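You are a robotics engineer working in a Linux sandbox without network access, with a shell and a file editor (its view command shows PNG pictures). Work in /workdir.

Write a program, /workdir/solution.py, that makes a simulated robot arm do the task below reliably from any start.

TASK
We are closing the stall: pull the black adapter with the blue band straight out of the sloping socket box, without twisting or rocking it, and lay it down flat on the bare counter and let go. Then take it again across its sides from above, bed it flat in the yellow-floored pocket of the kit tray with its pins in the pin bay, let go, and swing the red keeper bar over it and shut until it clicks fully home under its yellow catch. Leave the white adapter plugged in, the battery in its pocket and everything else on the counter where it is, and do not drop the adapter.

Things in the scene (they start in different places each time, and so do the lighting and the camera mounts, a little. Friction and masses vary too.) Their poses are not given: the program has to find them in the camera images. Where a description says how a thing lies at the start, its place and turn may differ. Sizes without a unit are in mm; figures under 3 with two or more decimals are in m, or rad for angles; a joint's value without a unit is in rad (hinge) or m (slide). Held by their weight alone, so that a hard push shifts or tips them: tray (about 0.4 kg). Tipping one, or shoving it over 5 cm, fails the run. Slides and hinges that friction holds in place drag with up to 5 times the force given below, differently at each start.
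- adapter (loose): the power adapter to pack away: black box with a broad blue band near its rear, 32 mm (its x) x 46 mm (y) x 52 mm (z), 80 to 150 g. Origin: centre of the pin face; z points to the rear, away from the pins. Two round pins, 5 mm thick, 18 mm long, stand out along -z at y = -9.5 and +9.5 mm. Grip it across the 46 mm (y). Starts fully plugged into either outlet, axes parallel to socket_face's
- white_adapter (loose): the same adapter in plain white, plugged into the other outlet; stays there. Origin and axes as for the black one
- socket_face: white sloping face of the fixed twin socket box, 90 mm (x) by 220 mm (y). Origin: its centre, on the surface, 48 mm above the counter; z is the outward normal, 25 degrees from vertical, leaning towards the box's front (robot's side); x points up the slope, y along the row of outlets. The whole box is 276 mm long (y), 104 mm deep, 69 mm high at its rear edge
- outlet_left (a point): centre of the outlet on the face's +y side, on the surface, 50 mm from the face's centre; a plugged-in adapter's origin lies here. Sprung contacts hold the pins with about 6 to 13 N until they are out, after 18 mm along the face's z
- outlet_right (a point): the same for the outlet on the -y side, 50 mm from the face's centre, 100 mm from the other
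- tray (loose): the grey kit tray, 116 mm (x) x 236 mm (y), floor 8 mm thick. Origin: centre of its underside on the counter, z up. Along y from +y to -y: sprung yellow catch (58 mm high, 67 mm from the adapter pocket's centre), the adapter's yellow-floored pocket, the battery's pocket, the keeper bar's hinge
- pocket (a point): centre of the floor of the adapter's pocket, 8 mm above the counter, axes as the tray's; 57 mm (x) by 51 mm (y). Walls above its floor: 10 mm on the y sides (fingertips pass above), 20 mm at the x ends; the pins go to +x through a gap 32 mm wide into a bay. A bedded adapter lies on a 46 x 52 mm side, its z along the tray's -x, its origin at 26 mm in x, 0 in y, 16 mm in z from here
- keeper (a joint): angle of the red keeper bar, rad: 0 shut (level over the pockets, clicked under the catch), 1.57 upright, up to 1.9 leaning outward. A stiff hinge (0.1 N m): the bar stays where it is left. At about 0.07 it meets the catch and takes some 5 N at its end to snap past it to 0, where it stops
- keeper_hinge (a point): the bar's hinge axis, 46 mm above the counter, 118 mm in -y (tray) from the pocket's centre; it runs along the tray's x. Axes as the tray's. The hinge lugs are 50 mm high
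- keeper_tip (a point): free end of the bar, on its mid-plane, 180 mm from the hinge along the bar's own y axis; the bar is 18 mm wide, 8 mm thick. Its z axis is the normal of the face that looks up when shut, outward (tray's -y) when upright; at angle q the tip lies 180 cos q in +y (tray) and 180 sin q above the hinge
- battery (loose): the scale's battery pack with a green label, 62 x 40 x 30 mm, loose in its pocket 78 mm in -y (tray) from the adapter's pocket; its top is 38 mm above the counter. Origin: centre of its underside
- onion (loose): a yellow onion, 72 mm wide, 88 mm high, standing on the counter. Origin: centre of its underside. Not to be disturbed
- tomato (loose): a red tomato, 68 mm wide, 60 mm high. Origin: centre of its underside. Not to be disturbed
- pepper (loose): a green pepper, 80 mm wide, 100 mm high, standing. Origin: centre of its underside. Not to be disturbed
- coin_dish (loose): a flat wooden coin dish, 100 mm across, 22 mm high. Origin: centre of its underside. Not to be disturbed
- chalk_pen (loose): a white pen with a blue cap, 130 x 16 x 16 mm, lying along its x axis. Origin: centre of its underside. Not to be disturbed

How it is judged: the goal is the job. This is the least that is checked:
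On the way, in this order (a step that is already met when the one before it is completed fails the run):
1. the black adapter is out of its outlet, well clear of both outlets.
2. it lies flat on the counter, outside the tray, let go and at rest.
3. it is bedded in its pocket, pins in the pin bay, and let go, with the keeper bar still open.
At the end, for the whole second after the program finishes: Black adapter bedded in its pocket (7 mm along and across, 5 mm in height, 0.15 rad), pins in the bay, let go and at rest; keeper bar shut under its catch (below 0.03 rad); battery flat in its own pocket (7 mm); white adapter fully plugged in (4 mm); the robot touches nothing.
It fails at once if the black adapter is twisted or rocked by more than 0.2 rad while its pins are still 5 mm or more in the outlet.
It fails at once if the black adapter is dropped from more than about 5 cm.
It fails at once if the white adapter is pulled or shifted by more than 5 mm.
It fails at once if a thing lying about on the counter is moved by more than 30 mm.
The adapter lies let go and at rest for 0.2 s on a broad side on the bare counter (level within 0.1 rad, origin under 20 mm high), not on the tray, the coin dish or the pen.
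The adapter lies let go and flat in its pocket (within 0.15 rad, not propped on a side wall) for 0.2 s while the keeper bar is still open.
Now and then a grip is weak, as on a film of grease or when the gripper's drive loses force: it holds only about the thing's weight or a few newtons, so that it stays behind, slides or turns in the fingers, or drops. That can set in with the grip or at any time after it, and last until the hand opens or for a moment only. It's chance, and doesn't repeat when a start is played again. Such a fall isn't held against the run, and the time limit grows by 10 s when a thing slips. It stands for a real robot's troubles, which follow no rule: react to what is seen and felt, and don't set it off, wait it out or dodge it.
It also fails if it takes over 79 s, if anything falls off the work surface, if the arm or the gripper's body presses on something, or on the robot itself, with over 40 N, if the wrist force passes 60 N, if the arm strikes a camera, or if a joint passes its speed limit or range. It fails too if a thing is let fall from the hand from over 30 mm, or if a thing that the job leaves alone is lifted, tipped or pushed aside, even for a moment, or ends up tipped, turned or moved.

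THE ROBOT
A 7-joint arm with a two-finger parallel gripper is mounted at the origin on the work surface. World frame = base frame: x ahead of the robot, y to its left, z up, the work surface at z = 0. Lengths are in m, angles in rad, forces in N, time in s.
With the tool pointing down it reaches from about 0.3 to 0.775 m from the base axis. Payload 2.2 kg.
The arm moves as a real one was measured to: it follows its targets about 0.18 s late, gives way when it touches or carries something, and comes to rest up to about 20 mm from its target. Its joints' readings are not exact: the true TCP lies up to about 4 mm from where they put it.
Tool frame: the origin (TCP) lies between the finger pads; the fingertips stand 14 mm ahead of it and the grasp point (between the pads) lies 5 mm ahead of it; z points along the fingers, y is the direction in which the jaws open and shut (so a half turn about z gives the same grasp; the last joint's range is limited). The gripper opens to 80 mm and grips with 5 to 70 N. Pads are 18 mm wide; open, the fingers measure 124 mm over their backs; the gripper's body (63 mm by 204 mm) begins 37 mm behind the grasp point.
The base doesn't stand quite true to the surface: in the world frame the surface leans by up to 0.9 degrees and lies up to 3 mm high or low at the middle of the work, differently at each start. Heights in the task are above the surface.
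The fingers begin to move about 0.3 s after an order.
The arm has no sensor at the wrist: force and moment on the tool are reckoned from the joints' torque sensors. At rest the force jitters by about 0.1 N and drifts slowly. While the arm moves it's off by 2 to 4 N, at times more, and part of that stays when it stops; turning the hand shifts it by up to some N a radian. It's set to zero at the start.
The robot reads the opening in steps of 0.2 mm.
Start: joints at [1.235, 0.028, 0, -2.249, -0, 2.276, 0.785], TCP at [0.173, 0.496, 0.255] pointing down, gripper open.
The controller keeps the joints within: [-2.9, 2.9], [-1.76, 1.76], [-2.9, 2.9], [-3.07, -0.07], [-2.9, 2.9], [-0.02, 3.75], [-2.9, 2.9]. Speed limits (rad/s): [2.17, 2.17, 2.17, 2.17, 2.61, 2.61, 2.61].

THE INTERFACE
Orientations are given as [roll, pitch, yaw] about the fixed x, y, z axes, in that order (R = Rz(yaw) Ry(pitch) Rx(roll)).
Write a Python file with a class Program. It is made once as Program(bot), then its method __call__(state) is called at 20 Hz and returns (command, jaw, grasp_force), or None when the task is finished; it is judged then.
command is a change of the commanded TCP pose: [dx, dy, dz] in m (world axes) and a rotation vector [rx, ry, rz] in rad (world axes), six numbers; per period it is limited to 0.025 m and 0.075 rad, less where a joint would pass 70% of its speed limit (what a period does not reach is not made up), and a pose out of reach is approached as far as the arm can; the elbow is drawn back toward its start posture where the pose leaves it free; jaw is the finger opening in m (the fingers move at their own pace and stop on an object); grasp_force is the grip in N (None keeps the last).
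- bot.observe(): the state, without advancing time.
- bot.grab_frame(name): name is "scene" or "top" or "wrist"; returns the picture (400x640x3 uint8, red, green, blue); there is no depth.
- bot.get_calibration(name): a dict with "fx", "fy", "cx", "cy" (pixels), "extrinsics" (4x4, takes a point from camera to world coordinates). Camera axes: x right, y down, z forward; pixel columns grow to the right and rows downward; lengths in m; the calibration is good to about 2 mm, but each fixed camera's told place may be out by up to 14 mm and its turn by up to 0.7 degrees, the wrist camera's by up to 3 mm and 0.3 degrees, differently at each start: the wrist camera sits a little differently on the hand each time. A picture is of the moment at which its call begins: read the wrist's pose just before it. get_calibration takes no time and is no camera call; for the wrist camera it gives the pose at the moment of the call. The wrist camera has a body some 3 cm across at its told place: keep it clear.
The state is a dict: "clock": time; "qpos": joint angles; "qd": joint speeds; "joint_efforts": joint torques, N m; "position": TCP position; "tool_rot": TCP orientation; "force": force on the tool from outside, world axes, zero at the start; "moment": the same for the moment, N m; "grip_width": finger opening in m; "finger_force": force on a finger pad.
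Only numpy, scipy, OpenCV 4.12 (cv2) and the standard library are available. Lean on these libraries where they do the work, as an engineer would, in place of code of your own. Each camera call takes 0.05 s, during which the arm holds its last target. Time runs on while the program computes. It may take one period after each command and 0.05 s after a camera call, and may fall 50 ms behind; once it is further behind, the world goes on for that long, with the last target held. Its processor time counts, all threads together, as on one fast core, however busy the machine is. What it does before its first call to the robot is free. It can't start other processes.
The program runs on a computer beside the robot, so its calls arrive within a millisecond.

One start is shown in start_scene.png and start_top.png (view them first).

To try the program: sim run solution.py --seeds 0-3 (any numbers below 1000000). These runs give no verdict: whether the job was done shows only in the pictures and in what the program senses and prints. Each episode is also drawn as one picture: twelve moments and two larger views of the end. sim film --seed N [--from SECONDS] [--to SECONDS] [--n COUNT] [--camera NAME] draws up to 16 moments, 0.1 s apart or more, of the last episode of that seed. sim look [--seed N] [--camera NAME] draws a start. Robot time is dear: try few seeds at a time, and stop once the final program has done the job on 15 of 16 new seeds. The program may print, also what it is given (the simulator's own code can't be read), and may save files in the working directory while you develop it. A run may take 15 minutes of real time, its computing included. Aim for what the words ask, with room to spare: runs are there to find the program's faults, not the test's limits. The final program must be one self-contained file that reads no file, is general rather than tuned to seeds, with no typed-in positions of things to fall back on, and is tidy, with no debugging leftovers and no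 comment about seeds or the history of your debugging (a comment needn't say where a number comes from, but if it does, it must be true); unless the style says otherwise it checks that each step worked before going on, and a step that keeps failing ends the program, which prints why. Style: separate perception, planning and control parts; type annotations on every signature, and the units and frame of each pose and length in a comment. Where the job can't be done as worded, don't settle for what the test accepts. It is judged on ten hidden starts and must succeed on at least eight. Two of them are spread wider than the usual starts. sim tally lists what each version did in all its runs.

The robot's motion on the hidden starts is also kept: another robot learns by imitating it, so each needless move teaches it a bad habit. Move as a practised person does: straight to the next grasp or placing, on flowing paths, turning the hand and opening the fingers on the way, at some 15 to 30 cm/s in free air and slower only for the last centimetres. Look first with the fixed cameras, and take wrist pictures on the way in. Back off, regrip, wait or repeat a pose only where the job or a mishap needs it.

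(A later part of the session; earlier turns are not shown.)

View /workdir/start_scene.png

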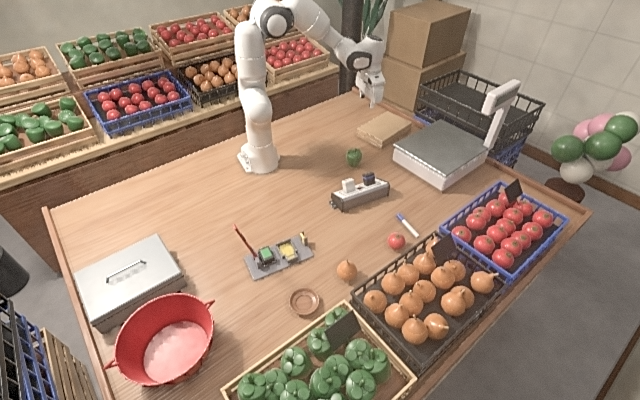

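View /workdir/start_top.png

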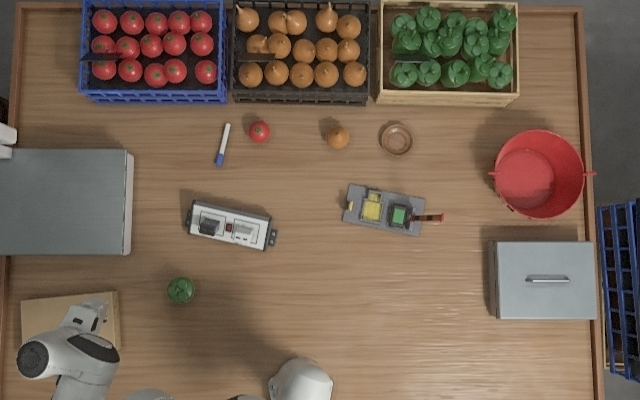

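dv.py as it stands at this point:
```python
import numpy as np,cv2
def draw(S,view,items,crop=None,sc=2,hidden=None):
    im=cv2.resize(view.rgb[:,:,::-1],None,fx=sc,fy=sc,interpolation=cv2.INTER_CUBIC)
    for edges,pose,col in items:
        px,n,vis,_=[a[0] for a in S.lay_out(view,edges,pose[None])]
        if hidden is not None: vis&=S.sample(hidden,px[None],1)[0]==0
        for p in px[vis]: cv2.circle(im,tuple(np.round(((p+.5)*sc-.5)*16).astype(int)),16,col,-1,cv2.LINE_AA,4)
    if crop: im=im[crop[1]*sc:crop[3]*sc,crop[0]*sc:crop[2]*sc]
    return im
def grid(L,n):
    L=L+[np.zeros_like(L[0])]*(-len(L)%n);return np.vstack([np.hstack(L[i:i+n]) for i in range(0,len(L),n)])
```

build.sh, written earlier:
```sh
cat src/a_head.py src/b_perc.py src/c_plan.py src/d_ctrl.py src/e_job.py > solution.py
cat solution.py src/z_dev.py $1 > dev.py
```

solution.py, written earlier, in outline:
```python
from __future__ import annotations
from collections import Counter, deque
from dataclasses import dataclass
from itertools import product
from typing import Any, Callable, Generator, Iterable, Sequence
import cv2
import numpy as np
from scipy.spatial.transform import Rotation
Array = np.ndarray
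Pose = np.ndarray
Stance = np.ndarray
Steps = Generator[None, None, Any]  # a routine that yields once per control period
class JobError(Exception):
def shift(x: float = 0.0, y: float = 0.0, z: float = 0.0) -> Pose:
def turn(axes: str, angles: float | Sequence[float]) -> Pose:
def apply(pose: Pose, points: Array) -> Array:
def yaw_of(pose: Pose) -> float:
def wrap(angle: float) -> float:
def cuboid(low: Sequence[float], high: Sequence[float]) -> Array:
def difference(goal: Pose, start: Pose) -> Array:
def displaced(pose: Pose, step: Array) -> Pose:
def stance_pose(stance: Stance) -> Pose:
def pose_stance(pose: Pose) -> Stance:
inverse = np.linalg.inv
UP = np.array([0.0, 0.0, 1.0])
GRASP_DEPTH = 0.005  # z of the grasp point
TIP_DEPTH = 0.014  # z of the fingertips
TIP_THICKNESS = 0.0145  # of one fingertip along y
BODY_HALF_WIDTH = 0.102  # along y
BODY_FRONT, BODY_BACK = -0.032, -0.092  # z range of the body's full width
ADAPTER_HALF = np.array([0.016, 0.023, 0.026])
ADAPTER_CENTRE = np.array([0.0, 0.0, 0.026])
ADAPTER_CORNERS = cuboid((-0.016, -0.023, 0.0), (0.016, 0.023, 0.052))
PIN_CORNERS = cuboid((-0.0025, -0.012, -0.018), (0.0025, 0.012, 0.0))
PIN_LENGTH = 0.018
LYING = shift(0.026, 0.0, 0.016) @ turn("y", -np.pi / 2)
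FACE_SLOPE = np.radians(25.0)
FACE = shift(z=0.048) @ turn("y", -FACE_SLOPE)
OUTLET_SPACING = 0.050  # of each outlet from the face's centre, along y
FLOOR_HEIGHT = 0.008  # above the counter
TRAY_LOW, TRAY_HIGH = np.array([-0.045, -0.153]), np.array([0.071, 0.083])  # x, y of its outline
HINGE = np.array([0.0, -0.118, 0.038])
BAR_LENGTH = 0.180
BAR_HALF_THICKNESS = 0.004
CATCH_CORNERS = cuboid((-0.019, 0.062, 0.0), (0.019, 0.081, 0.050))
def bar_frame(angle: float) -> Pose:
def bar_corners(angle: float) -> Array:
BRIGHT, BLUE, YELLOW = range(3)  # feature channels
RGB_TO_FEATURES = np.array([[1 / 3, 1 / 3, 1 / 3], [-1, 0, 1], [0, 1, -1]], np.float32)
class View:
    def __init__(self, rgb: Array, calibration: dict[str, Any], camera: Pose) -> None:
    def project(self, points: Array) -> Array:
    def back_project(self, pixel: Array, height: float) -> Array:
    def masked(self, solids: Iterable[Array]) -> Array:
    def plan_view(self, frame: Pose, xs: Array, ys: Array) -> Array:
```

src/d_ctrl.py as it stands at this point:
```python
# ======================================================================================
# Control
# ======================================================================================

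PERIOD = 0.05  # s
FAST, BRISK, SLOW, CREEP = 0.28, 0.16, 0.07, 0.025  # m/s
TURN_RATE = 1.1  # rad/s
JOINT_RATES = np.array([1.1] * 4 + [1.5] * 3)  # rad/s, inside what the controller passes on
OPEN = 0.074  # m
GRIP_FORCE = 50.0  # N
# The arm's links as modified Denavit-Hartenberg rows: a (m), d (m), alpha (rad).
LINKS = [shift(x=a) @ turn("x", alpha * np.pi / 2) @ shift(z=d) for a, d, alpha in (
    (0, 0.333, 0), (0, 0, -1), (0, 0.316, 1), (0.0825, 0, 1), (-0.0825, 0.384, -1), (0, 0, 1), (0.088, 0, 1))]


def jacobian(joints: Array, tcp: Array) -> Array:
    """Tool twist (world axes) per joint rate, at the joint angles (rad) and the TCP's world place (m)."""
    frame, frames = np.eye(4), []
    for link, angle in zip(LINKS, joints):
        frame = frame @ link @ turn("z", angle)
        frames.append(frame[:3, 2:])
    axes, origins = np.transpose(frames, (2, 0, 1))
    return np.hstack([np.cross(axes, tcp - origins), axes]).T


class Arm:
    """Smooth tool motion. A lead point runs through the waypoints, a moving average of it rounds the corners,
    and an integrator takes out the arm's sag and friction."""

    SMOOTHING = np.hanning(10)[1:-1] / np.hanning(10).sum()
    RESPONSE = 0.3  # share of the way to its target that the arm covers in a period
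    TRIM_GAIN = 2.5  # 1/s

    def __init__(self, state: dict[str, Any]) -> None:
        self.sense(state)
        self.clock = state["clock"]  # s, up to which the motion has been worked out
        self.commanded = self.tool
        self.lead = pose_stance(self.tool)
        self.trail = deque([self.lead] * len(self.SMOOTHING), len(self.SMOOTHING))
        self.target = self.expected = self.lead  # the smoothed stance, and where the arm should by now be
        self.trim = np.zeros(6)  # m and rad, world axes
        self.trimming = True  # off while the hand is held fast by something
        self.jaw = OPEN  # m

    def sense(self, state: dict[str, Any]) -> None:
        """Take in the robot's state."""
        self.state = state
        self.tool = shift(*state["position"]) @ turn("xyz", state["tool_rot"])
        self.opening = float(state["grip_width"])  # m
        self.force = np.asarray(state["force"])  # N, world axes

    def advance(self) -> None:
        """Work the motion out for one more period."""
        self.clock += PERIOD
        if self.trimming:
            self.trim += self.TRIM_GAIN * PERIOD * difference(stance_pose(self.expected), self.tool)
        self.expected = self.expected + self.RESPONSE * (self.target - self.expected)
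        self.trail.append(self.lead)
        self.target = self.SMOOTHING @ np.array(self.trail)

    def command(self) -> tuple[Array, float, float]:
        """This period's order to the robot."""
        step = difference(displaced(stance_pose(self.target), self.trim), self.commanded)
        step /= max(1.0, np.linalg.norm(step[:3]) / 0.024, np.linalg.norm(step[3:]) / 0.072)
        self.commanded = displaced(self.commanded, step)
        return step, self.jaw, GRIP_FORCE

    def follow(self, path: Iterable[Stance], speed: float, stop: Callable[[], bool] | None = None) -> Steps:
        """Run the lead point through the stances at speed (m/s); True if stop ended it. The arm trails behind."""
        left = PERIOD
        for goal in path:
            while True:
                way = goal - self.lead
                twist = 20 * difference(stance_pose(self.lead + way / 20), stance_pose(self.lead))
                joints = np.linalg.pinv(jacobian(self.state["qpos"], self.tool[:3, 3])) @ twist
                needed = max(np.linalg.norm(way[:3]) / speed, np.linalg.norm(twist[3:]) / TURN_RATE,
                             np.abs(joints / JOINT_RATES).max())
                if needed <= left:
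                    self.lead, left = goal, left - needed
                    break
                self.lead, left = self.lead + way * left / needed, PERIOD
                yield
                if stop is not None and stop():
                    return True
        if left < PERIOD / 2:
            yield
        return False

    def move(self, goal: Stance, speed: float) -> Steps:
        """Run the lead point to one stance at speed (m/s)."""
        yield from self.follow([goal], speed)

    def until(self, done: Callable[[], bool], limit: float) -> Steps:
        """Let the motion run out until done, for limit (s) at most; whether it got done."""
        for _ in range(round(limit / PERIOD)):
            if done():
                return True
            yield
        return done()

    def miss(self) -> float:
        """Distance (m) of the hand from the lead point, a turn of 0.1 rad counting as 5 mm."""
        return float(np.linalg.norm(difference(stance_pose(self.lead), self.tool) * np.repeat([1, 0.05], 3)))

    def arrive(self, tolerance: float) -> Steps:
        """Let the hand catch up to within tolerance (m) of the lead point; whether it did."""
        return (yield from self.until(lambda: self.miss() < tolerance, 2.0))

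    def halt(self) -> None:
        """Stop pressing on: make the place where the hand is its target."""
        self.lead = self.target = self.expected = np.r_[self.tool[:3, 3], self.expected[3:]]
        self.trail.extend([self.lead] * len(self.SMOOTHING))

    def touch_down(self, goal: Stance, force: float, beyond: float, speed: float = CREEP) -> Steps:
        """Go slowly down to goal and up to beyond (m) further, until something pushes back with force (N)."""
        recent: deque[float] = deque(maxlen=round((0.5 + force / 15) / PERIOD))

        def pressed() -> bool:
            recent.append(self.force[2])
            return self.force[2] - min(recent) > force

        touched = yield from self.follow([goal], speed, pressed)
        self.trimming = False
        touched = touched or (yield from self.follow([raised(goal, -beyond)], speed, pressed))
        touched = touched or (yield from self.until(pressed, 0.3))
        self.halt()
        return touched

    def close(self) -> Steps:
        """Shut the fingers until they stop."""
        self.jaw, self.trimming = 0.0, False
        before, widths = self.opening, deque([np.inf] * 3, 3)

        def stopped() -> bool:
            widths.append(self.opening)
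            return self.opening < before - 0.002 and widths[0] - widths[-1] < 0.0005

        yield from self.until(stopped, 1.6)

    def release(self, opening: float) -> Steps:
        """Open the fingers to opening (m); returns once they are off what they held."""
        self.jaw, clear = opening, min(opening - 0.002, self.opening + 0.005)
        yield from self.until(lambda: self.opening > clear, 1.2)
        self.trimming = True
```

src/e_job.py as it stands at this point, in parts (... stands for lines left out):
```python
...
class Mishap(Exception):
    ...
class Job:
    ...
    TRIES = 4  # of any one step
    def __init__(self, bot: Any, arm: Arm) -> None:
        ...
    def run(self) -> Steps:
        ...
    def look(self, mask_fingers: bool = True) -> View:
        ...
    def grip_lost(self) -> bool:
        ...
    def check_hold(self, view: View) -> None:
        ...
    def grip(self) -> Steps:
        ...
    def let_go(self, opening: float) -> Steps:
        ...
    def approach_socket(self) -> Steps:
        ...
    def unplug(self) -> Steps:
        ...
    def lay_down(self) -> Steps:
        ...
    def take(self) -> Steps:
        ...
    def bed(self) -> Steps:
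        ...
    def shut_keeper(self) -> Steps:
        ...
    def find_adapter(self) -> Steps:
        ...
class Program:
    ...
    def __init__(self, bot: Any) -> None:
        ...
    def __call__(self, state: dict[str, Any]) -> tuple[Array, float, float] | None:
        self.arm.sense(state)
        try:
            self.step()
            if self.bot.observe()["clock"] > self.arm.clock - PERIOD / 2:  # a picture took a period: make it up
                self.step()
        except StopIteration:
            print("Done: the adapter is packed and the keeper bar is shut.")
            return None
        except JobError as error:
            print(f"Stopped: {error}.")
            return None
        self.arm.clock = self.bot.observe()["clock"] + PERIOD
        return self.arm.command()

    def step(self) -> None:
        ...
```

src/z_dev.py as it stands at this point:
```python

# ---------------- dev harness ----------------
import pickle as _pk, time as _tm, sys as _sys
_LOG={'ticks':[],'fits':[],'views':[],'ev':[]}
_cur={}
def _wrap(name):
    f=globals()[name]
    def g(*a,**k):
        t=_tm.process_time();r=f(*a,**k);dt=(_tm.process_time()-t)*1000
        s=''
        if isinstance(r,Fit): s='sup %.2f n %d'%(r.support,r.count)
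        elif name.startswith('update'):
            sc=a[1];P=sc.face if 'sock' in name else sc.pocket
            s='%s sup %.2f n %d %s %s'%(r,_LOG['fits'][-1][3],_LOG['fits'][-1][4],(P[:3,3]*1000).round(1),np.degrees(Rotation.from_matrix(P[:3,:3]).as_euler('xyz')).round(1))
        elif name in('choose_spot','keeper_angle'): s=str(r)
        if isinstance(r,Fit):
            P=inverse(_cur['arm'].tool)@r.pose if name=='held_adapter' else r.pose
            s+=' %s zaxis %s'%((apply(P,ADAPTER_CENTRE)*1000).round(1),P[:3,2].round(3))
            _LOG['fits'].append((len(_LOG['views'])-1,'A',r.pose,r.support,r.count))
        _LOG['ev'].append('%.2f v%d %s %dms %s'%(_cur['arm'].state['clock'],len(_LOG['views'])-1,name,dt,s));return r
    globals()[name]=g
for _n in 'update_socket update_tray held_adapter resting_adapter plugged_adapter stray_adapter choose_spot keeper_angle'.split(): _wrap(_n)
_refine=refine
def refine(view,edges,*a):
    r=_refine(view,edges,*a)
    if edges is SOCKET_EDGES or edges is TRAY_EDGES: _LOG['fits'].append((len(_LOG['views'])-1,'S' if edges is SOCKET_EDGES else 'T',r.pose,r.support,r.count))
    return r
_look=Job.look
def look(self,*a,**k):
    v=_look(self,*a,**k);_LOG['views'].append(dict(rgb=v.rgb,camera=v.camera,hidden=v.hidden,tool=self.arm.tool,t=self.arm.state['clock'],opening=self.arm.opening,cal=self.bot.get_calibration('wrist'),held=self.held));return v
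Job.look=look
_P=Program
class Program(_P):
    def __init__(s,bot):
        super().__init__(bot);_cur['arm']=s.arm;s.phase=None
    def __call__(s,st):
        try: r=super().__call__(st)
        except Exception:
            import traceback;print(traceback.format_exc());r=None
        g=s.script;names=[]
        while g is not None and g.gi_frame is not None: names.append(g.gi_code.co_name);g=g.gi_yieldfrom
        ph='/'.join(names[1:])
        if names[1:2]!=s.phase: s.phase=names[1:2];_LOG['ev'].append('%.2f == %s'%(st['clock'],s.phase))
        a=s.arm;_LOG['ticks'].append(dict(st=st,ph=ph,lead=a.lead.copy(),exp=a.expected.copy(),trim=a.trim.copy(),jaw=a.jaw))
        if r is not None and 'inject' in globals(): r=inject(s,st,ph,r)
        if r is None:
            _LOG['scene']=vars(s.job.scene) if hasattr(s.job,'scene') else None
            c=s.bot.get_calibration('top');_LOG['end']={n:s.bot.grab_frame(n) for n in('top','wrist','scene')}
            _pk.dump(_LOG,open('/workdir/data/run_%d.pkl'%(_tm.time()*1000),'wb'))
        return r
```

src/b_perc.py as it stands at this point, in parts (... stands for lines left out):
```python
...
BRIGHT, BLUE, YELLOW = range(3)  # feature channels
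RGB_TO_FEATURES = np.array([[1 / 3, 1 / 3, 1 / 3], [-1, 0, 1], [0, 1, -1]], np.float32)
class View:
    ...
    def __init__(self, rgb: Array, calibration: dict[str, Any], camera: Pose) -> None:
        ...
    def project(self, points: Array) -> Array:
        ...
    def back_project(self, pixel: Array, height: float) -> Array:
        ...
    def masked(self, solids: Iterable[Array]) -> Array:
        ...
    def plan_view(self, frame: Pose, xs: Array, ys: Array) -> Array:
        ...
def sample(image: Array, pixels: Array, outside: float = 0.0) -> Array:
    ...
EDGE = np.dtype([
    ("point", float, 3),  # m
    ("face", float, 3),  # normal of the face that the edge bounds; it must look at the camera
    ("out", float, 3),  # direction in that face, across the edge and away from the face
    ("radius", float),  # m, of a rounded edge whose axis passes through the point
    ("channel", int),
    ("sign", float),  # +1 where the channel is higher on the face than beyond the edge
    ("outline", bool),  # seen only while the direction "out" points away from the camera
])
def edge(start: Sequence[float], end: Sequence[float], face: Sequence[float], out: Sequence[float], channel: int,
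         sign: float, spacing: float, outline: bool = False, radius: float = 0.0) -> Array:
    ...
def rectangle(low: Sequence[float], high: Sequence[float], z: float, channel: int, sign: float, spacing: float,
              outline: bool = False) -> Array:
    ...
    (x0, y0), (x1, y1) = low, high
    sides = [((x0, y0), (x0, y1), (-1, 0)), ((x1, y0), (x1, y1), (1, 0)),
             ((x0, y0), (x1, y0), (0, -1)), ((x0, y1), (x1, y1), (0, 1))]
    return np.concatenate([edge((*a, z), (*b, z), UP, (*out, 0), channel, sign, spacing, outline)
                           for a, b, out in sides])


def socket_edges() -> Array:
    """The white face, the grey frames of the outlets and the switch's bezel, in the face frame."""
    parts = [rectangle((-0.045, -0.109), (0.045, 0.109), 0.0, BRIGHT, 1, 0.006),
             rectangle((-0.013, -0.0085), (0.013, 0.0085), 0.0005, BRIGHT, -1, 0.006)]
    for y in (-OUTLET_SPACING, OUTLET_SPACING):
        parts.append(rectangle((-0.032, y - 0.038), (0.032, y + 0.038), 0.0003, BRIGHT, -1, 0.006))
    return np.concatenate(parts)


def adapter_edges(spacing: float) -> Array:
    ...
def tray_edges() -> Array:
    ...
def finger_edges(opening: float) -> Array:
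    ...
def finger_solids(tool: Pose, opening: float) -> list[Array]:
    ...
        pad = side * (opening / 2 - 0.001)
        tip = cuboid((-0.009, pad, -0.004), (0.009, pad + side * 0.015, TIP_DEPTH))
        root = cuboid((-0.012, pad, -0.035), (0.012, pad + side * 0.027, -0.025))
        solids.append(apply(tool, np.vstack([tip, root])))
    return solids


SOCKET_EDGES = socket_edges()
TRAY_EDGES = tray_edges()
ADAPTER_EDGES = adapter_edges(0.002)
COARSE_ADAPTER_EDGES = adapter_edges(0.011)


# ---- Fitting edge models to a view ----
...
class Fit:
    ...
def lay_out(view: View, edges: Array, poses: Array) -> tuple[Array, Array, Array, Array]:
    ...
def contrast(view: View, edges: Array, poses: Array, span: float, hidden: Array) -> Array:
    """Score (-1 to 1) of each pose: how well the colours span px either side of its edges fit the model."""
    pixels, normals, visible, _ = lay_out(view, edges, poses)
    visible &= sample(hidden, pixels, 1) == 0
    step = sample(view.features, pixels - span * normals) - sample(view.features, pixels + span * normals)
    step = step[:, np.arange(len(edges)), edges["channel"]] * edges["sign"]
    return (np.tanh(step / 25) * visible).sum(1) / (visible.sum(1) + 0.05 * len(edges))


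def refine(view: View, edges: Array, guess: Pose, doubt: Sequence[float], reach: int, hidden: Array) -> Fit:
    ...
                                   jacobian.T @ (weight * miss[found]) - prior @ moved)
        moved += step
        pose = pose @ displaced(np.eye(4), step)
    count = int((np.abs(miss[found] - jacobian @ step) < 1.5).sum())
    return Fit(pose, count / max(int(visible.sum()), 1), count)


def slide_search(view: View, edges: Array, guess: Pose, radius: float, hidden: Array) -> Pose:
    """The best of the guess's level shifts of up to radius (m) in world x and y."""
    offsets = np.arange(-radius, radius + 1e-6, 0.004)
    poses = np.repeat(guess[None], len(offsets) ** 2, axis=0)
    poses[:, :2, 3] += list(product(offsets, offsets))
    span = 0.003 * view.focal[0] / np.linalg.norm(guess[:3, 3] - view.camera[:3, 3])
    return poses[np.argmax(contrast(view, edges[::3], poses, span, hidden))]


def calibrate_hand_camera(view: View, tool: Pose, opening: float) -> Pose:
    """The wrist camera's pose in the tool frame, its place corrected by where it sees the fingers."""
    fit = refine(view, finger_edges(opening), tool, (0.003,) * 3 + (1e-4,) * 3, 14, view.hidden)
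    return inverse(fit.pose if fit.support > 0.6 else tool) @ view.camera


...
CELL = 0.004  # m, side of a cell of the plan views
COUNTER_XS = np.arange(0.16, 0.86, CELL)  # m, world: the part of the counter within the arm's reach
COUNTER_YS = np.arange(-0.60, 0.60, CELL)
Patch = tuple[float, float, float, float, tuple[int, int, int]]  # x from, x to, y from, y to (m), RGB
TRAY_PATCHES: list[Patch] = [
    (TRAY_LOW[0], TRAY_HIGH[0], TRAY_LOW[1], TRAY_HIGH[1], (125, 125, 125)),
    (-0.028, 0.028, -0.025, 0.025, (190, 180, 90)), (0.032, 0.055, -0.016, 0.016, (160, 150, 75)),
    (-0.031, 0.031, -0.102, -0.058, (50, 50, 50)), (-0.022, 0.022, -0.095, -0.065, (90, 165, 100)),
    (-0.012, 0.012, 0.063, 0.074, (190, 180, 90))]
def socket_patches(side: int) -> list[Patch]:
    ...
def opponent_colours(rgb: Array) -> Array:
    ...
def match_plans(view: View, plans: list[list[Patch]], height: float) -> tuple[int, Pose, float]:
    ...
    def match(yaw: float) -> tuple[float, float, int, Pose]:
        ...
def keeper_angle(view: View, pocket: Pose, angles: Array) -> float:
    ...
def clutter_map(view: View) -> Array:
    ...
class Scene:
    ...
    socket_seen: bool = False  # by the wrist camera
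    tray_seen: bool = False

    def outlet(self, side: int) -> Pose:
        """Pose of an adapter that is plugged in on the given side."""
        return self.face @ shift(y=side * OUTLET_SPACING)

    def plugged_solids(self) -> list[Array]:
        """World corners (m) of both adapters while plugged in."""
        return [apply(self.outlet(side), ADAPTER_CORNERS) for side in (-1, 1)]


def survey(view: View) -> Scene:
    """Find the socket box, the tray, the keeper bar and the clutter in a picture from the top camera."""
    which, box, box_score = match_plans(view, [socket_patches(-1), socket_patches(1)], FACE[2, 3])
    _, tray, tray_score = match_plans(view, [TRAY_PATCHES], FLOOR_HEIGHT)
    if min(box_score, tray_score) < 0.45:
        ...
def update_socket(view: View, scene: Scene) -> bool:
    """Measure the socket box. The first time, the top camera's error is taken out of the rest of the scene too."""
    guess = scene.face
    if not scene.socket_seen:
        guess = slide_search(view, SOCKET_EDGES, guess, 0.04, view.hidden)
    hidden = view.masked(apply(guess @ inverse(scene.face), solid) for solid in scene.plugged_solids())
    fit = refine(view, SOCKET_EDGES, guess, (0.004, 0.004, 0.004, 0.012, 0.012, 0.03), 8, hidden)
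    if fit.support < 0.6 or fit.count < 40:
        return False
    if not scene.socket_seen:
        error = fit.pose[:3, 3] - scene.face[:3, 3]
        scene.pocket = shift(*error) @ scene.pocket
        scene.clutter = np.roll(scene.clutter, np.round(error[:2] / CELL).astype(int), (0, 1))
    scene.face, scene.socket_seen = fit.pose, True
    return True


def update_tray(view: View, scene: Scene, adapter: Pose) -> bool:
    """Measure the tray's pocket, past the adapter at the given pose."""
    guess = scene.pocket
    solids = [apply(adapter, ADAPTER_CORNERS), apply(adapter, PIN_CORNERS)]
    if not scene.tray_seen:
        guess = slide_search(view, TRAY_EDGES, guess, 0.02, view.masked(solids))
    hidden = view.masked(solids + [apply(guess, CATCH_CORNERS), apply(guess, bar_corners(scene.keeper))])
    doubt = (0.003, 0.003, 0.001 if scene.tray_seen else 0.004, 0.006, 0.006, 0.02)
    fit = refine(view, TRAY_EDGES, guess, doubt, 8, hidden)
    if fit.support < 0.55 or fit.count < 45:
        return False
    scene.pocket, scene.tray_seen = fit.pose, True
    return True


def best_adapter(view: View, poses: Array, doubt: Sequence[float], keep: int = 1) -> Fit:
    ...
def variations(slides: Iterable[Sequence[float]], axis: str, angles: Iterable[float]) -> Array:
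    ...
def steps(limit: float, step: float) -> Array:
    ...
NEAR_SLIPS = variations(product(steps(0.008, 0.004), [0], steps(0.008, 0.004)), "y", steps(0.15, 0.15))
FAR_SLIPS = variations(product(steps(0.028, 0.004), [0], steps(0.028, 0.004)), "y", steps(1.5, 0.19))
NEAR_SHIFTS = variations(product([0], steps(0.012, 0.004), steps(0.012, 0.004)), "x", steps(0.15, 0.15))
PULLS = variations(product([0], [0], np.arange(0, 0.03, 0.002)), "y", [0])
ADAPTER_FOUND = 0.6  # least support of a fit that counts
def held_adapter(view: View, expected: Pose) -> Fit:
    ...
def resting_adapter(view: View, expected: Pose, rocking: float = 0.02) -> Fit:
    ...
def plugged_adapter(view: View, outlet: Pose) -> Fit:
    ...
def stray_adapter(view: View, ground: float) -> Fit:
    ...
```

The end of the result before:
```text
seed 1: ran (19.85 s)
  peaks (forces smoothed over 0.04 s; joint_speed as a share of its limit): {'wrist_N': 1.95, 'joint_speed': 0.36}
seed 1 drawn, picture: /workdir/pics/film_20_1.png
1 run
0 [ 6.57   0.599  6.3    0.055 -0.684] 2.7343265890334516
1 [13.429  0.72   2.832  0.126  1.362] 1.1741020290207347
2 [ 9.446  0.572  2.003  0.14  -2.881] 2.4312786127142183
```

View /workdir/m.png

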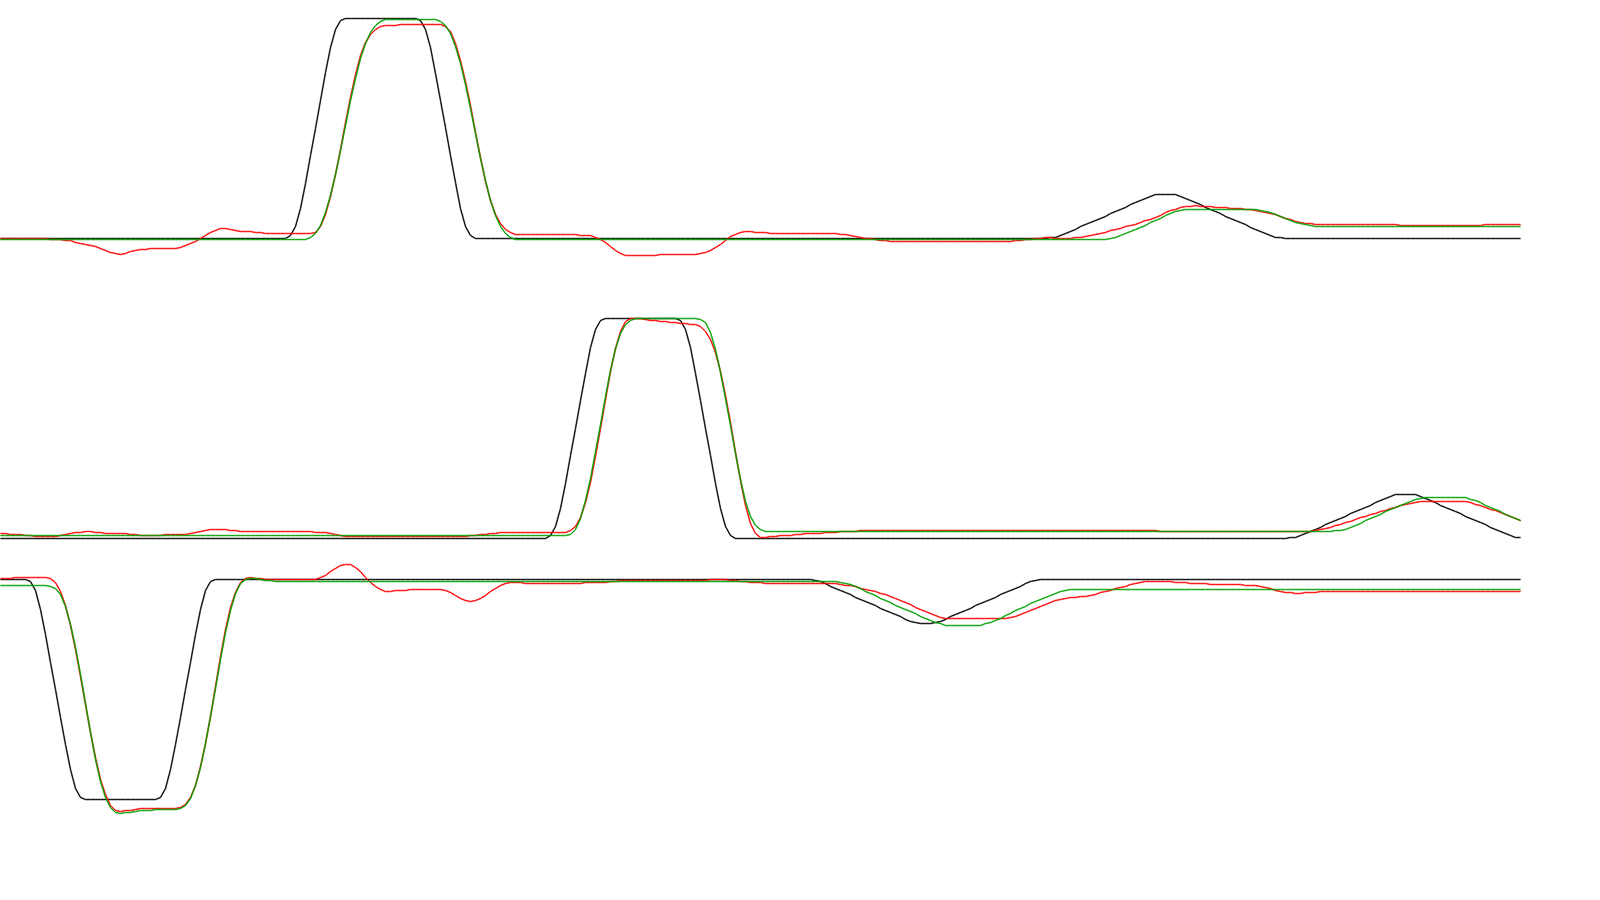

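```bash
cd /workdir; cat > t4.py <<'E'
import pickle,numpy as np,solution as S
from scipy.spatial.transform import Rotation as Ro
np.set_printoptions(precision=2,suppress=True,linewidth=200)
W,log=pickle.load(open('data/sid.pkl','rb'))
R0=S.turn('xyz',log[0]['tool_rot'])
A=([S.shift(*w[:3])@S.turn('z',w[3]-1.235)@R0 for w in W[1:]],log[:len(W)-1])
l2,_=pickle.load(open('data/ex.pkl','rb'));l2=l2[:160]
B=([S.displaced(S.shift(*l[1]),np.r_[0,0,0,l[2]]) for l in l2[1:]],[l[0] for l in l2[:-1]])
w=np.array([1,1,1,.15,.15,.15])
for name,(C,log) in (('sid',A),('ex',B)):
  for D in (3,4):
    X=[];Y=[];s=np.zeros(7);Q=np.array([l['qpos'] for l in log]);QD=np.gradient(Q,.05,axis=0);QDD=np.gradient(QD,.05,axis=0)
    for i in range(D,len(log)):
        st=log[i];T=S.shift(*st['position'])@S.turn('xyz',st['tool_rot']);J=S.jacobian(st['qpos'],st['position'])
        s=np.clip(s+(Q[i]-Q[i-1])/.001,-1,1)
        if np.abs(QD[i]).max()<.01: continue
        X.append(np.hstack([J*s,J*QD[i],J*QDD[i],np.eye(6)])*w[:,None]);Y.append(S.difference(C[i-D],T)*w)
    X=np.vstack(X)*1000;Y=np.concatenate(Y)*1000
    c=np.linalg.solve(X.T@X+1e2*np.diag([10]*7+[1]*7+[10]*7+[1]*6),X.T@Y);print(name,D,'rms',Y.reshape(-1,6).std(0),'->',(Y-X@c).reshape(-1,6).std(0));print(' fr',c[:7]*1000,'\n d',c[7:14],'\n m',c[14:21]*100,'\n off',c[21:]*1000)
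E
python3 t4.py
```

```text
sid 3 rms [8.18 8.13 7.32 1.11 1.8  3.62] -> [2.97 1.69 3.11 0.96 1.55 1.37]
 fr [ 1.    1.24  0.28  3.28  5.77  6.16 10.15] 
 d [0.06 0.15 0.1  0.13 0.07 0.17 0.11] 
 m [0.8  1.03 0.05 0.54 0.06 0.49 0.35] 
 off [-0.14 -2.23  3.02  2.85  2.27 -3.83]
sid 4 rms [6.01 4.16 5.18 1.11 1.8  2.51] -> [2.86 1.6  3.1  0.93 1.52 1.37]
 fr [ 0.84  1.17 -0.16  3.43  6.05  6.45 10.41] 
 d [0.01 0.1  0.05 0.09 0.02 0.12 0.06] 
 m [ 0.51  0.43 -0.48 -0.   -0.25 -0.12 -0.09] 
 off [ 0.02 -2.11  3.05  2.85  2.2  -3.85]
ex 3 rms [4.49 6.78 6.58 2.03 3.94 6.51] -> [2.3  1.82 2.49 1.   1.5  0.82]
 fr [ 3.62  6.93  1.6   6.87 18.94 10.11 18.4 ] 
 d [0.06 0.12 0.05 0.18 0.07 0.07 0.12] 
 m [ 0.47  1.01  0.32  0.91 -0.85 -0.84  0.2 ] 
 off [ 1.74 -0.38  4.39  4.31  3.88  9.11]
ex 4 rms [3.72 4.42 4.16 1.75 2.67 3.95] -> [2.22 1.77 2.37 0.92 1.37 0.74]
 fr [ 4.38  7.1   1.03  7.21 19.92 11.07 19.23] 
 d [0.01 0.07 0.01 0.13 0.02 0.02 0.06] 
 m [ 0.16  0.52  0.15  0.39 -1.07 -0.98 -0.24] 
 off [ 1.62  0.04  4.48  4.07  3.42 10.22]
```

```bash
cd /workdir; python3 - <<'E'
p=open('src/d_ctrl.py').read()
a=p.index('class Arm:');b=p.index('    def follow(')
p=p[:a]+'''class Arm:
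    """Smooth tool motion. A lead point runs through the waypoints and a moving average of it rounds the corners.
    The joints' drag is fed forward, and what then remains of the arm's error is observed and trimmed out."""

    SMOOTHING = np.hanning(10)[1:-1] / np.hanning(10).sum()
    DELAYS = (0.14, 0.19, 0.24)  # s: the arm is where the mean of the orders given this long ago put it
    JOINT_LAGS = np.array([0.01, 0.08, 0.03, 0.10, 0.02, 0.06, 0.05])  # s, on top of that
    JOINT_FRICTION = np.array([0.002, 0.003, 0.001, 0.004, 0.009, 0.007, 0.012])  # rad that a moving joint stays behind
    TRIM_RATE = 0.25  # share of the observed error taken over each period

    def __init__(self, state: dict[str, Any]) -> None:
        self.sense(state)
        self.clock = state["clock"]  # s, up to which the motion has been worked out
        self.commanded = self.tool
        self.lead = self.target = pose_stance(self.tool)
        self.trail = deque([self.lead] * len(self.SMOOTHING), len(self.SMOOTHING))
        self.orders = deque([(-np.inf, self.lead)], 10)  # time (s) and trimmed stance
        self.trim = np.zeros(6)  # added to the stance
        self.trimming = True  # off while the hand is held fast by something
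        self.sense_of_motion = np.zeros(7)  # of each joint, -1 to 1
        self.drag = np.zeros(6)  # m and rad, world axes
        self.jaw = OPEN  # m

    def sense(self, state: dict[str, Any]) -> None:
        """Take in the robot's state."""
        self.state = state
        self.tool = shift(*state["position"]) @ turn("xyz", state["tool_rot"])
        self.opening = float(state["grip_width"])  # m
        self.force = np.asarray(state["force"])  # N, world axes
        self.jacobian = jacobian(state["qpos"], self.tool[:3, 3])

    def joint_motion(self, start: Stance, way: Stance) -> Array:
        """Joint motion (rad) for a change of stance, were the arm to keep its present rates."""
        return np.linalg.pinv(self.jacobian) @ difference(stance_pose(start + way / 20), stance_pose(start)) * 20

    def advance(self) -> None:
        """Work the motion out for one more period."""
        self.clock += PERIOD
        self.trail.append(self.lead)
        before, self.target = self.target, self.SMOOTHING @ np.array(self.trail)
        joints = self.joint_motion(before, self.target - before)
        self.sense_of_motion = np.clip(self.sense_of_motion + joints / 0.002, -1, 1)
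        self.drag = self.jacobian @ (self.JOINT_LAGS * joints / PERIOD + self.JOINT_FRICTION * self.sense_of_motion)

    def command(self, now: float) -> tuple[Array, float, float]:
        """The order to the robot at time now (s)."""
        self.clock = now + PERIOD
        if self.trimming:
            due = np.mean([next(stance for time, stance in reversed(self.orders) if time <= self.state["clock"] - delay)
                           for delay in self.DELAYS], axis=0)
            error = due - pose_stance(self.tool)
            error[3] = wrap(error[3])
            self.trim += self.TRIM_RATE * (error - self.trim)
        self.orders.append((now, self.target + self.trim))
        step = difference(displaced(stance_pose(self.target + self.trim), self.drag), self.commanded)
        step /= max(1.0, np.linalg.norm(step[:3]) / 0.024, np.linalg.norm(step[3:]) / 0.072)
        self.commanded = displaced(self.commanded, step)
        return step, self.jaw, GRIP_FORCE

'''+p[b:]
p=p.replace('''                twist = 20 * difference(stance_pose(self.lead + way / 20), stance_pose(self.lead))
                joints = np.linalg.pinv(jacobian(self.state["qpos"], self.tool[:3, 3])) @ twist
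                needed = max(np.linalg.norm(way[:3]) / speed, np.linalg.norm(twist[3:]) / TURN_RATE,
                             np.abs(joints / JOINT_RATES).max())''','''                needed = max(np.linalg.norm(way[:3]) / speed, np.linalg.norm(way[3:]) / TURN_RATE,
                             np.abs(self.joint_motion(self.lead, way) / JOINT_RATES).max())''')
p=p.replace("self.lead = self.target = self.expected = np.r_[self.tool[:3, 3], self.expected[3:]]","self.lead = self.target = np.r_[self.tool[:3, 3], self.target[3:]]")
p=p.replace('''    frame, frames = np.eye(4), []
    for link, angle in zip(LINKS, joints):
        frame = frame @ link @ turn("z", angle)
''','''    frame, frames = np.eye(4), []
    for link, angle in zip(LINKS, joints):
        frame = frame @ link @ turn("z", angle)
''')
open('src/d_ctrl.py','w').write(p)
p=open('src/e_job.py').read()
p=p.replace('''        self.arm.clock = self.bot.observe()["clock"] + PERIOD
        return self.arm.command()''','''        return self.arm.command(self.bot.observe()["clock"])''')
open('src/e_job.py','w').write(p)
p=open('src/z_dev.py').read()
p=p.replace("exp=a.expected.copy()","exp=(_LOG['ticks'][-4]['tg'] if len(_LOG['ticks'])>4 else a.target),tg=a.target.copy()")
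open('src/z_dev.py','w').write(p)
p=open('src/b_perc.py').read()
a=p.index('def slide_search');b=p.index('def calibrate_hand')
p=p[:a]+'''def slide_search(view: View, edges: Array, guess: Pose, radius: float, hidden: Array) -> Pose:
    """The best of the guess's level shifts of up to radius (m) in world x and y."""
    poses = np.repeat(guess[None], len(steps(radius, 0.004)) ** 2, axis=0)
    poses[:, :2, 3] += list(product(steps(radius, 0.004), repeat=2))
    span = 0.0035 * view.focal[0] / np.linalg.norm(guess[:3, 3] - view.camera[:3, 3])
    return poses[np.argmax(contrast(view, edges, poses, span, hidden))]


'''+p[b:]
p=p.replace("/ (visible.sum(1) + 0.05 * len(edges))","/ np.sqrt(visible.sum(1) + 10)").replace("Score (-1 to 1) of each pose","Score of each pose")
p=p.replace('''        guess = slide_search(view, SOCKET_EDGES, guess, 0.04, view.hidden)
    hidden = view.masked(apply(guess @ inverse(scene.face), solid) for solid in scene.plugged_solids())
''','''        black = COARSE_ADAPTER_EDGES.copy()
        black["point"][:, 1] += scene.side * OUTLET_SPACING
        guess = slide_search(view, np.concatenate([FACE_EDGES[::2], black]), guess, 0.04, view.hidden)
    hidden = view.masked(apply(guess @ shift(y=side * OUTLET_SPACING), ADAPTER_CORNERS) for side in (-1, 1))
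''').replace("slide_search(view, TRAY_EDGES,","slide_search(view, TRAY_EDGES[::2],")
p=p.replace('''
    def plugged_solids(self) -> list[Array]:
        """World corners (m) of both adapters while plugged in."""
        return [apply(self.outlet(side), ADAPTER_CORNERS) for side in (-1, 1)]
''','')
p=p.replace('''    """The white face, the grey frames of the outlets and the switch's bezel, in the face frame."""
    parts = [rectangle((-0.045, -0.109), (0.045, 0.109), 0.0, BRIGHT, 1, 0.006),
             rectangle(''','''    """The grey frames of the outlets and the switch's bezel, in the face frame."""
    parts = [rectangle(''').replace("def socket_edges","def outlet_edges").replace("SOCKET_EDGES = socket_edges()","FACE_EDGES = rectangle((-0.045, -0.109), (0.045, 0.109), 0.0, BRIGHT, 1, 0.006)\nSOCKET_EDGES = np.concatenate([FACE_EDGES, outlet_edges()])")
open('src/b_perc.py','w').write(p)
E
sh build.sh
cat > t5.py <<'E'
import pickle,copy,solution as S
from solution import *
from dv import *
np.set_printoptions(precision=1,suppress=True,linewidth=200)
L=pickle.load(open('data/r0.pkl','rb'));ims=[];rng=np.random.default_rng(0)
for v in L['views'][1:5]:
  for k in range(6):
    V=View(v['rgb'],v['cal'],v['camera']);V.hidden=v['hidden'];sc=Scene(**L['scene'])
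    sc.face=shift(*np.array([-.01,-.012,.004])+rng.uniform(-1,1,3)*[.03,.03,.007])@sc.face@inverse(FACE)@turn('z',rng.uniform(-.04,.04))@FACE
    ok=update_socket(V,sc);f=plugged_adapter(V,sc.outlet(sc.side));print(ok,sc.face[:3,3]*1000,np.degrees(Rotation.from_matrix(sc.face[:3,:3]).as_euler('xyz')),round(f.support,2),(inverse(sc.outlet(sc.side))@f.pose)[:3,3]*1000)
  ims.append(draw(S,V,[(SOCKET_EDGES,sc.face,(0,0,255)),(ADAPTER_EDGES,f.pose,(0,255,0))],(0,0,560,230),3))
cv2.imwrite('m.png',grid(ims[:2],1))
E
python3 t5.py
```

View /workdir/m.png

```text
True [447.8 293.9  53.8] [ -1.2 -25.4 -17.7] 0.52 [-4.1 -0.5 -3.3]
True [447.8 293.9  53.9] [ -1.2 -25.4 -17.5] 0.71 [-5.1 -0.4 -3.7]
True [447.9 294.   54. ] [ -1.3 -25.3 -17.6] 0.57 [-5.  -0.6 -3.7]
True [448.  294.2  54.1] [ -1.5 -25.4 -17.5] 0.56 [-4.9 -0.6 -3.8]
True [447.9 294.1  54. ] [ -1.3 -25.3 -17.6] 0.6 [-5.  -0.5 -3.9]
True [447.9 294.1  54. ] [ -1.4 -25.4 -17.5] 0.73 [-5.2 -0.5 -3.9]
True [447.4 294.9  52.9] [ -1.3 -25.6 -17.6] 0.7 [-4.   0.5 -2.2]
True [447.4 294.9  52.9] [ -1.4 -25.6 -17.5] 0.73 [-4.   0.4 -2.2]
True [447.3 295.   52.9] [ -1.4 -25.6 -17.5] 0.71 [-4.4  0.4 -2.4]
True [447.4 294.9  53. ] [ -1.4 -25.6 -17.5] 0.74 [-4.5  0.4 -2.4]
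True [447.4 294.9  52.9] [ -1.4 -25.6 -17.5] 0.73 [-3.8  0.4 -2.2]
True [447.4 294.9  52.9] [ -1.4 -25.6 -17.6] 0.8 [-4.3  0.4 -2.3]
True [447.3 295.4  53.1] [ -1.3 -25.6 -17.5] 0.68 [-3.3  0.5 -2.2]
True [447.4 295.5  53.1] [ -1.3 -25.6 -17.5] 0.78 [-3.7  0.5 -2.3]
True [447.4 295.5  53.1] [ -1.3 -25.5 -17.6] 0.76 [-3.6  0.4 -2.3]
True [447.3 295.4  53. ] [ -1.2 -25.6 -17.6] 0.78 [-3.7  0.5 -2.2]
True [447.4 295.4  53.1] [ -1.2 -25.5 -17.6] 0.78 [-3.7  0.5 -2.3]
True [447.4 295.4  53.1] [ -1.3 -25.6 -17.6] 0.8 [-3.8  0.5 -2.3]
True [447.6 294.5  53.2] [ -1.1 -25.4 -18. ] 0.65 [-2.2  0.6 -2.7]
False [453.4 325.6  58.3] [ -0.  -25.  -18.5] 0.16 [ 0.5  0.5 30.6]
True [447.5 294.4  53.1] [ -1.  -25.4 -17.9] 0.67 [-2.5  0.6 -2.7]
True [447.5 294.4  53.1] [ -1.  -25.4 -17.9] 0.71 [-2.8  0.6 -2.8]
False [423.1 309.7  58. ] [  0.  -25.  -16.2] 0.13 [ 0.5 -0.6 11.7]
False [417.1 317.7  58.7] [  0.  -25.  -16.2] 0.1 [-0.1  0.5  2.2]
```

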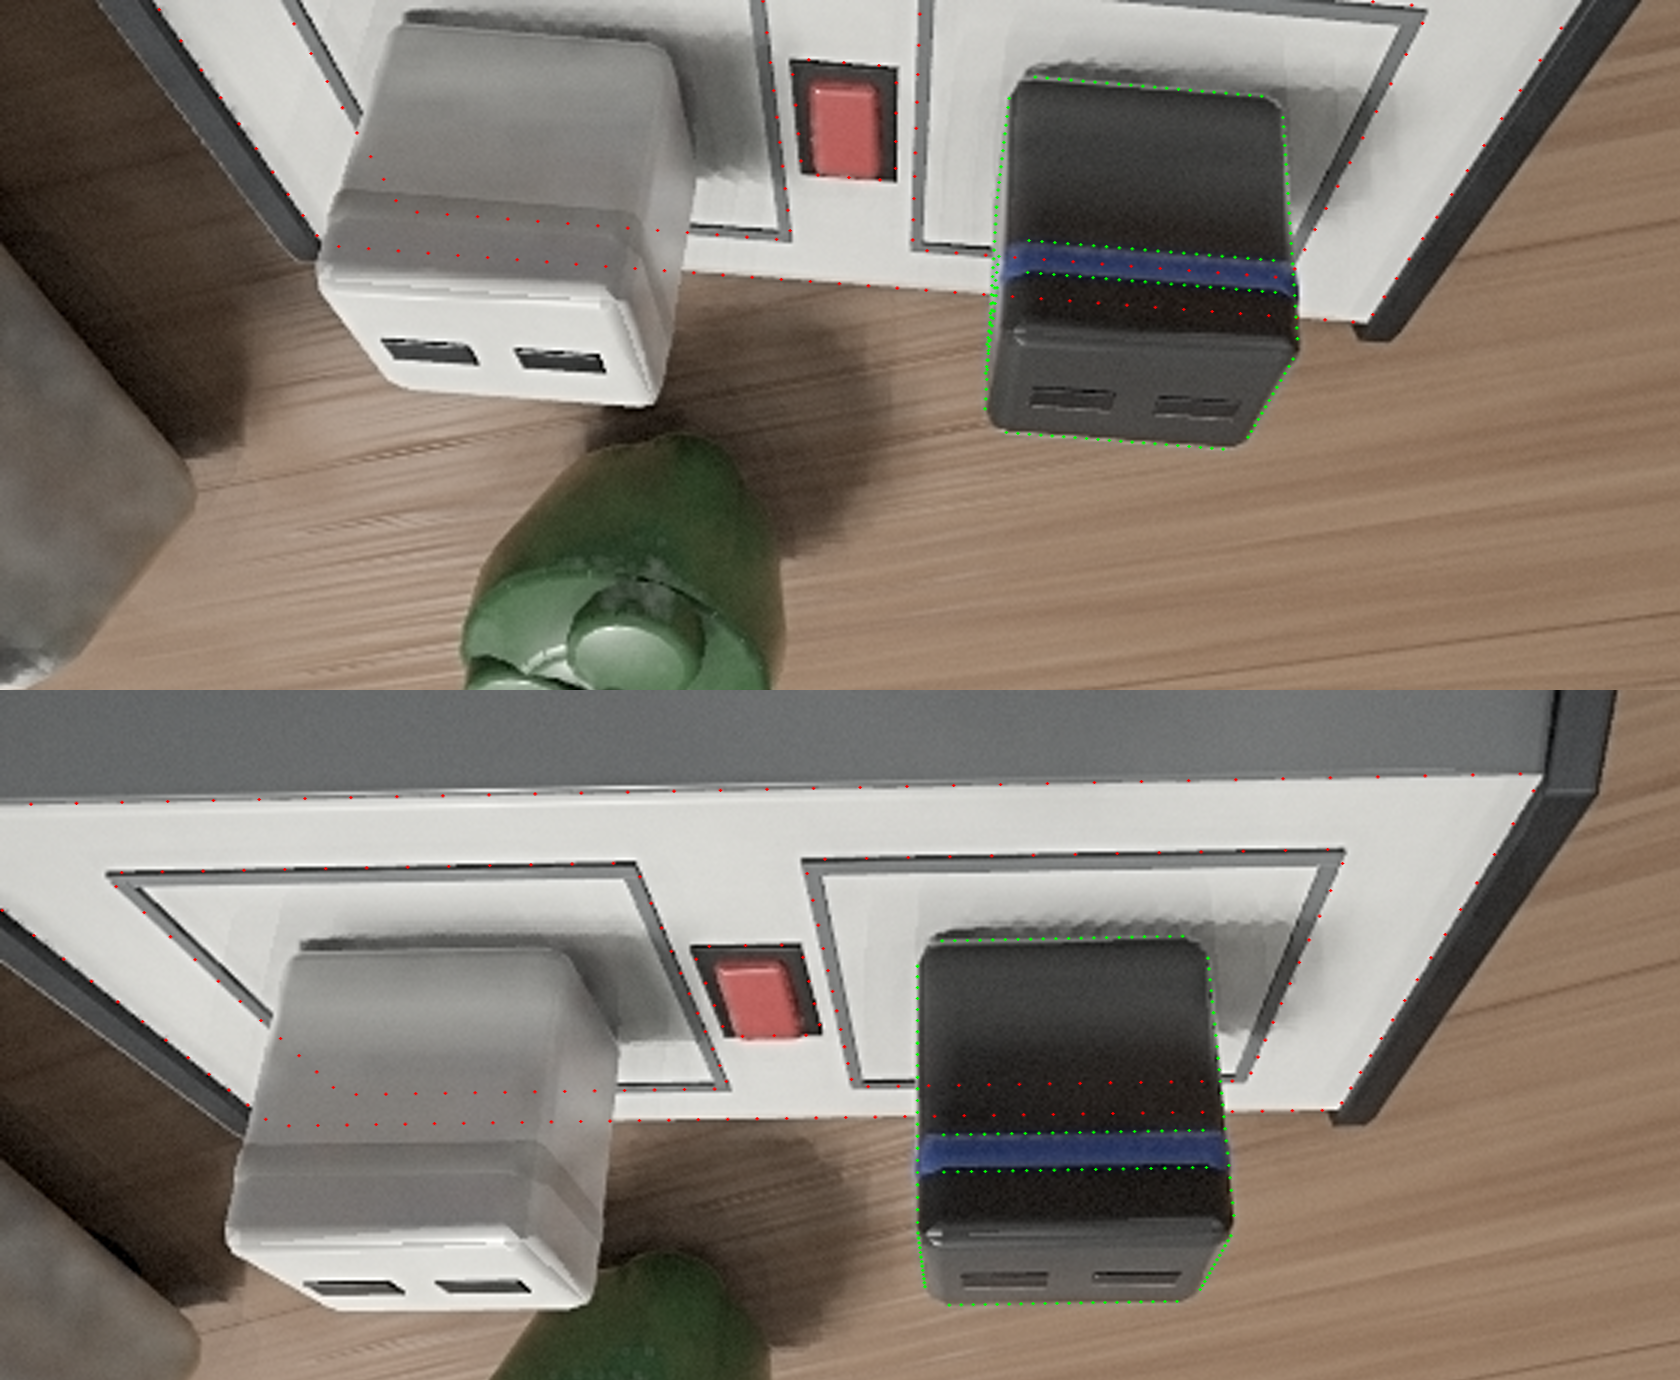

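```bash
cd /workdir; cat > ba.py <<'E'
import pickle,solution as S
from solution import *
from scipy.optimize import least_squares
from dv import *
np.set_printoptions(precision=2,suppress=True,linewidth=200)
def aedges(hx,hy,z0,z1,r,b0,b1,pr):
    H=np.array([hx,hy,(z1-z0)/2]);C=np.array([0,0,(z0+z1)/2]);core=H-r;parts=[]
    D=[s*a for a in np.eye(3) for s in(-1,1)]
    for f,o in product(D,D):
        if f@o!=0:continue
        al=np.cross(f,o)*core*.9;m=C+(f+o)*core
        parts.append(edge(m-al,m+al,f,o,BRIGHT,-1,np.linalg.norm(al)/6,True,r))
        if o[2]!=0:
            m=f*(H+pr)+UP*(b1 if o[2]>0 else b0);parts.append(edge(m-al,m+al,f,o,BLUE,1,np.linalg.norm(al)/6))
    return np.concatenate(parts)
def R(lo,hi,z,ch,sg,n=12):
    (x0,y0),(x1,y1)=lo,hi
    return np.concatenate([edge((*a,z),(*b,z),UP,(*o,0),ch,sg,np.linalg.norm(np.subtract(a,b))/n) for a,b,o in [((x0,y0),(x0,y1),(-1,0)),((x1,y0),(x1,y1),(1,0)),((x0,y0),(x1,y0),(0,-1)),((x0,y1),(x1,y1),(0,1))]])
def sedges(xf,xr,w,fx,fy,fz):
    return np.concatenate([R((-xf,-w),(xr,w),0,BRIGHT,1,24)]+[R((-fx,y-fy),(fx,y+fy),fz,BRIGHT,-1) for y in(-.05,.05)])
def measure(V,E,P,hid,span=4):
    px,n,vis,_=[a[0] for a in lay_out(V,E,P[None])];off=np.arange(-span,span+.1,.25)
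    f=lambda o:sample(V.features,px[:,None]+n[:,None]*(off+o)[:,None])[np.arange(len(E)),:,E['channel']]*E['sign'][:,None]
    sl=f(-1)-f(1);k=sl.argmax(1);w=np.clip(sl-.6*sl.max(1,keepdims=True),0,None)*(np.abs(off-off[k][:,None])<1.6);o=(w*off).sum(1)/(w.sum(1)+1e-9)
    ok=vis&(sl.max(1)>12)&(np.abs(o)<span-1)&(sample(hid,px[None],1)[0]==0);return px+n*o[:,None],n,ok
def und(V,t,k1,fs):
    x=(t-V.centre)/V.focal/(1+fs);return x*(1-k1*(x*x).sum(1,keepdims=True))*V.focal+V.centre
if __name__=='__main__':
    L=pickle.load(open('data/r0.pkl','rb'));mount=inverse(L['views'][1]['tool'])@L['views'][1]['camera']
    Vs=[View(v['rgb'],v['cal'],v['camera']) for v in L['views'][1:5]]
    for cal,st,im in pickle.load(open('data/ex.pkl','rb'))[1][:4]: Vs.append(View(im,cal,shift(*st['position'])@turn('xyz',st['tool_rot'])@mount))
    F0=shift(.4474,.2949,.053)@turn('xyz',np.radians([-1.3,-25.5,-17.6]));Ps=[refine(V,SOCKET_EDGES,F0,(.004,)*3+(.02,)*3,8,V.masked(apply(F0@shift(y=y),ADAPTER_CORNERS) for y in(-.05,.05))).pose for V in Vs]
    for free in (0,1):
      x=np.r_[45,45,109,32,38,.5, 16,23,0,52,3,35.5,41.5,.3,0,0,np.zeros(6*len(Vs))];x0=x.copy()
      def get(x):return sedges(*x[:6]/1000),aedges(*x[6:14]/1000),[P@displaced(np.eye(4),x[16+6*i:22+6*i]/[1000,1000,1000,100,100,100]) for i,P in enumerate(Ps)]
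      for it in range(3):
        se,ae,P=get(x);M=[(measure(V,se,p,V.masked(apply(p@shift(y=y),ADAPTER_CORNERS) for y in(-.05,.05))),measure(V,ae,p@shift(y=-.05),V.hidden,7 if it==0 else 4)) for V,p in zip(Vs,P)]
        def res(x):
            se,ae,P=get(x);r=[]
            for V,p,m in zip(Vs,P,M):
                for E,q,(t,n,ok) in((se,p,m[0]),(ae,p@shift(y=-.05),m[1])):
                    r.append((((lay_out(V,E,q[None])[0][0]-und(V,t,x[14]/100*free,x[15]/100*free))*n).sum(1))[ok])
            return np.r_[np.concatenate(r),(x-x0)[:16]*.1]
        r=least_squares(res,x,loss='soft_l1',f_scale=.5,max_nfev=10);x=r.x
      print(x[:6],x[6:14],x[14:16],np.median(np.abs(r.fun)))
      for p in get(x)[2]:print(p[:3,3]*1000,np.degrees(Rotation.from_matrix(p[:3,:3]).as_euler('xyz')))
E
python3 ba.py
```

```text
[ 44.75  45.36 109.75  32.84  38.38   0.26] [16.51 22.94 -3.8  51.94  6.86 35.87 40.91  0.18] [ 0. -0.] 0.17926325029515155
[447.   294.44  52.6 ] [ -1.39 -26.   -17.52]
[446.67 295.36  51.89] [ -1.42 -25.59 -17.52]
[446.65 295.88  51.94] [ -1.36 -25.48 -17.51]
[446.85 295.07  51.88] [ -1.45 -25.52 -17.53]
[448.93 296.62  53.28] [ -0.68 -26.04 -18.13]
[447.12 296.44  52.21] [ -1.26 -25.61 -17.59]
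[446.58 297.88  52.02] [ -1.19 -25.53 -17.51]
[448.85 299.08  53.8 ] [ -0.13 -26.05 -18.35]
[ 46.43  45.06 107.61  35.77  38.34  -1.26] [17.05 23.17 -4.57 50.48  9.62 32.83 37.91  1.29] [-11.62  16.14] 0.16309329917692678
[426.83 299.21  33.67] [ -0.8  -29.01 -17.  ]
[426.05 302.11  32.84] [ -1.19 -28.01 -17.54]
[426.57 302.52  32.44] [ -1.25 -27.74 -17.46]
[427.12 301.87  31.94] [ -1.26 -29.05 -17.98]
[428.61 302.05  18.88] [ -0.13 -29.06 -18.2 ]
[426.56 302.31  31.55] [ -1.21 -28.42 -17.42]
[428.69 303.01  35.66] [ -1.02 -29.32 -17.33]
[432.59 303.06  16.35] [  0.83 -29.85 -18.95]
```

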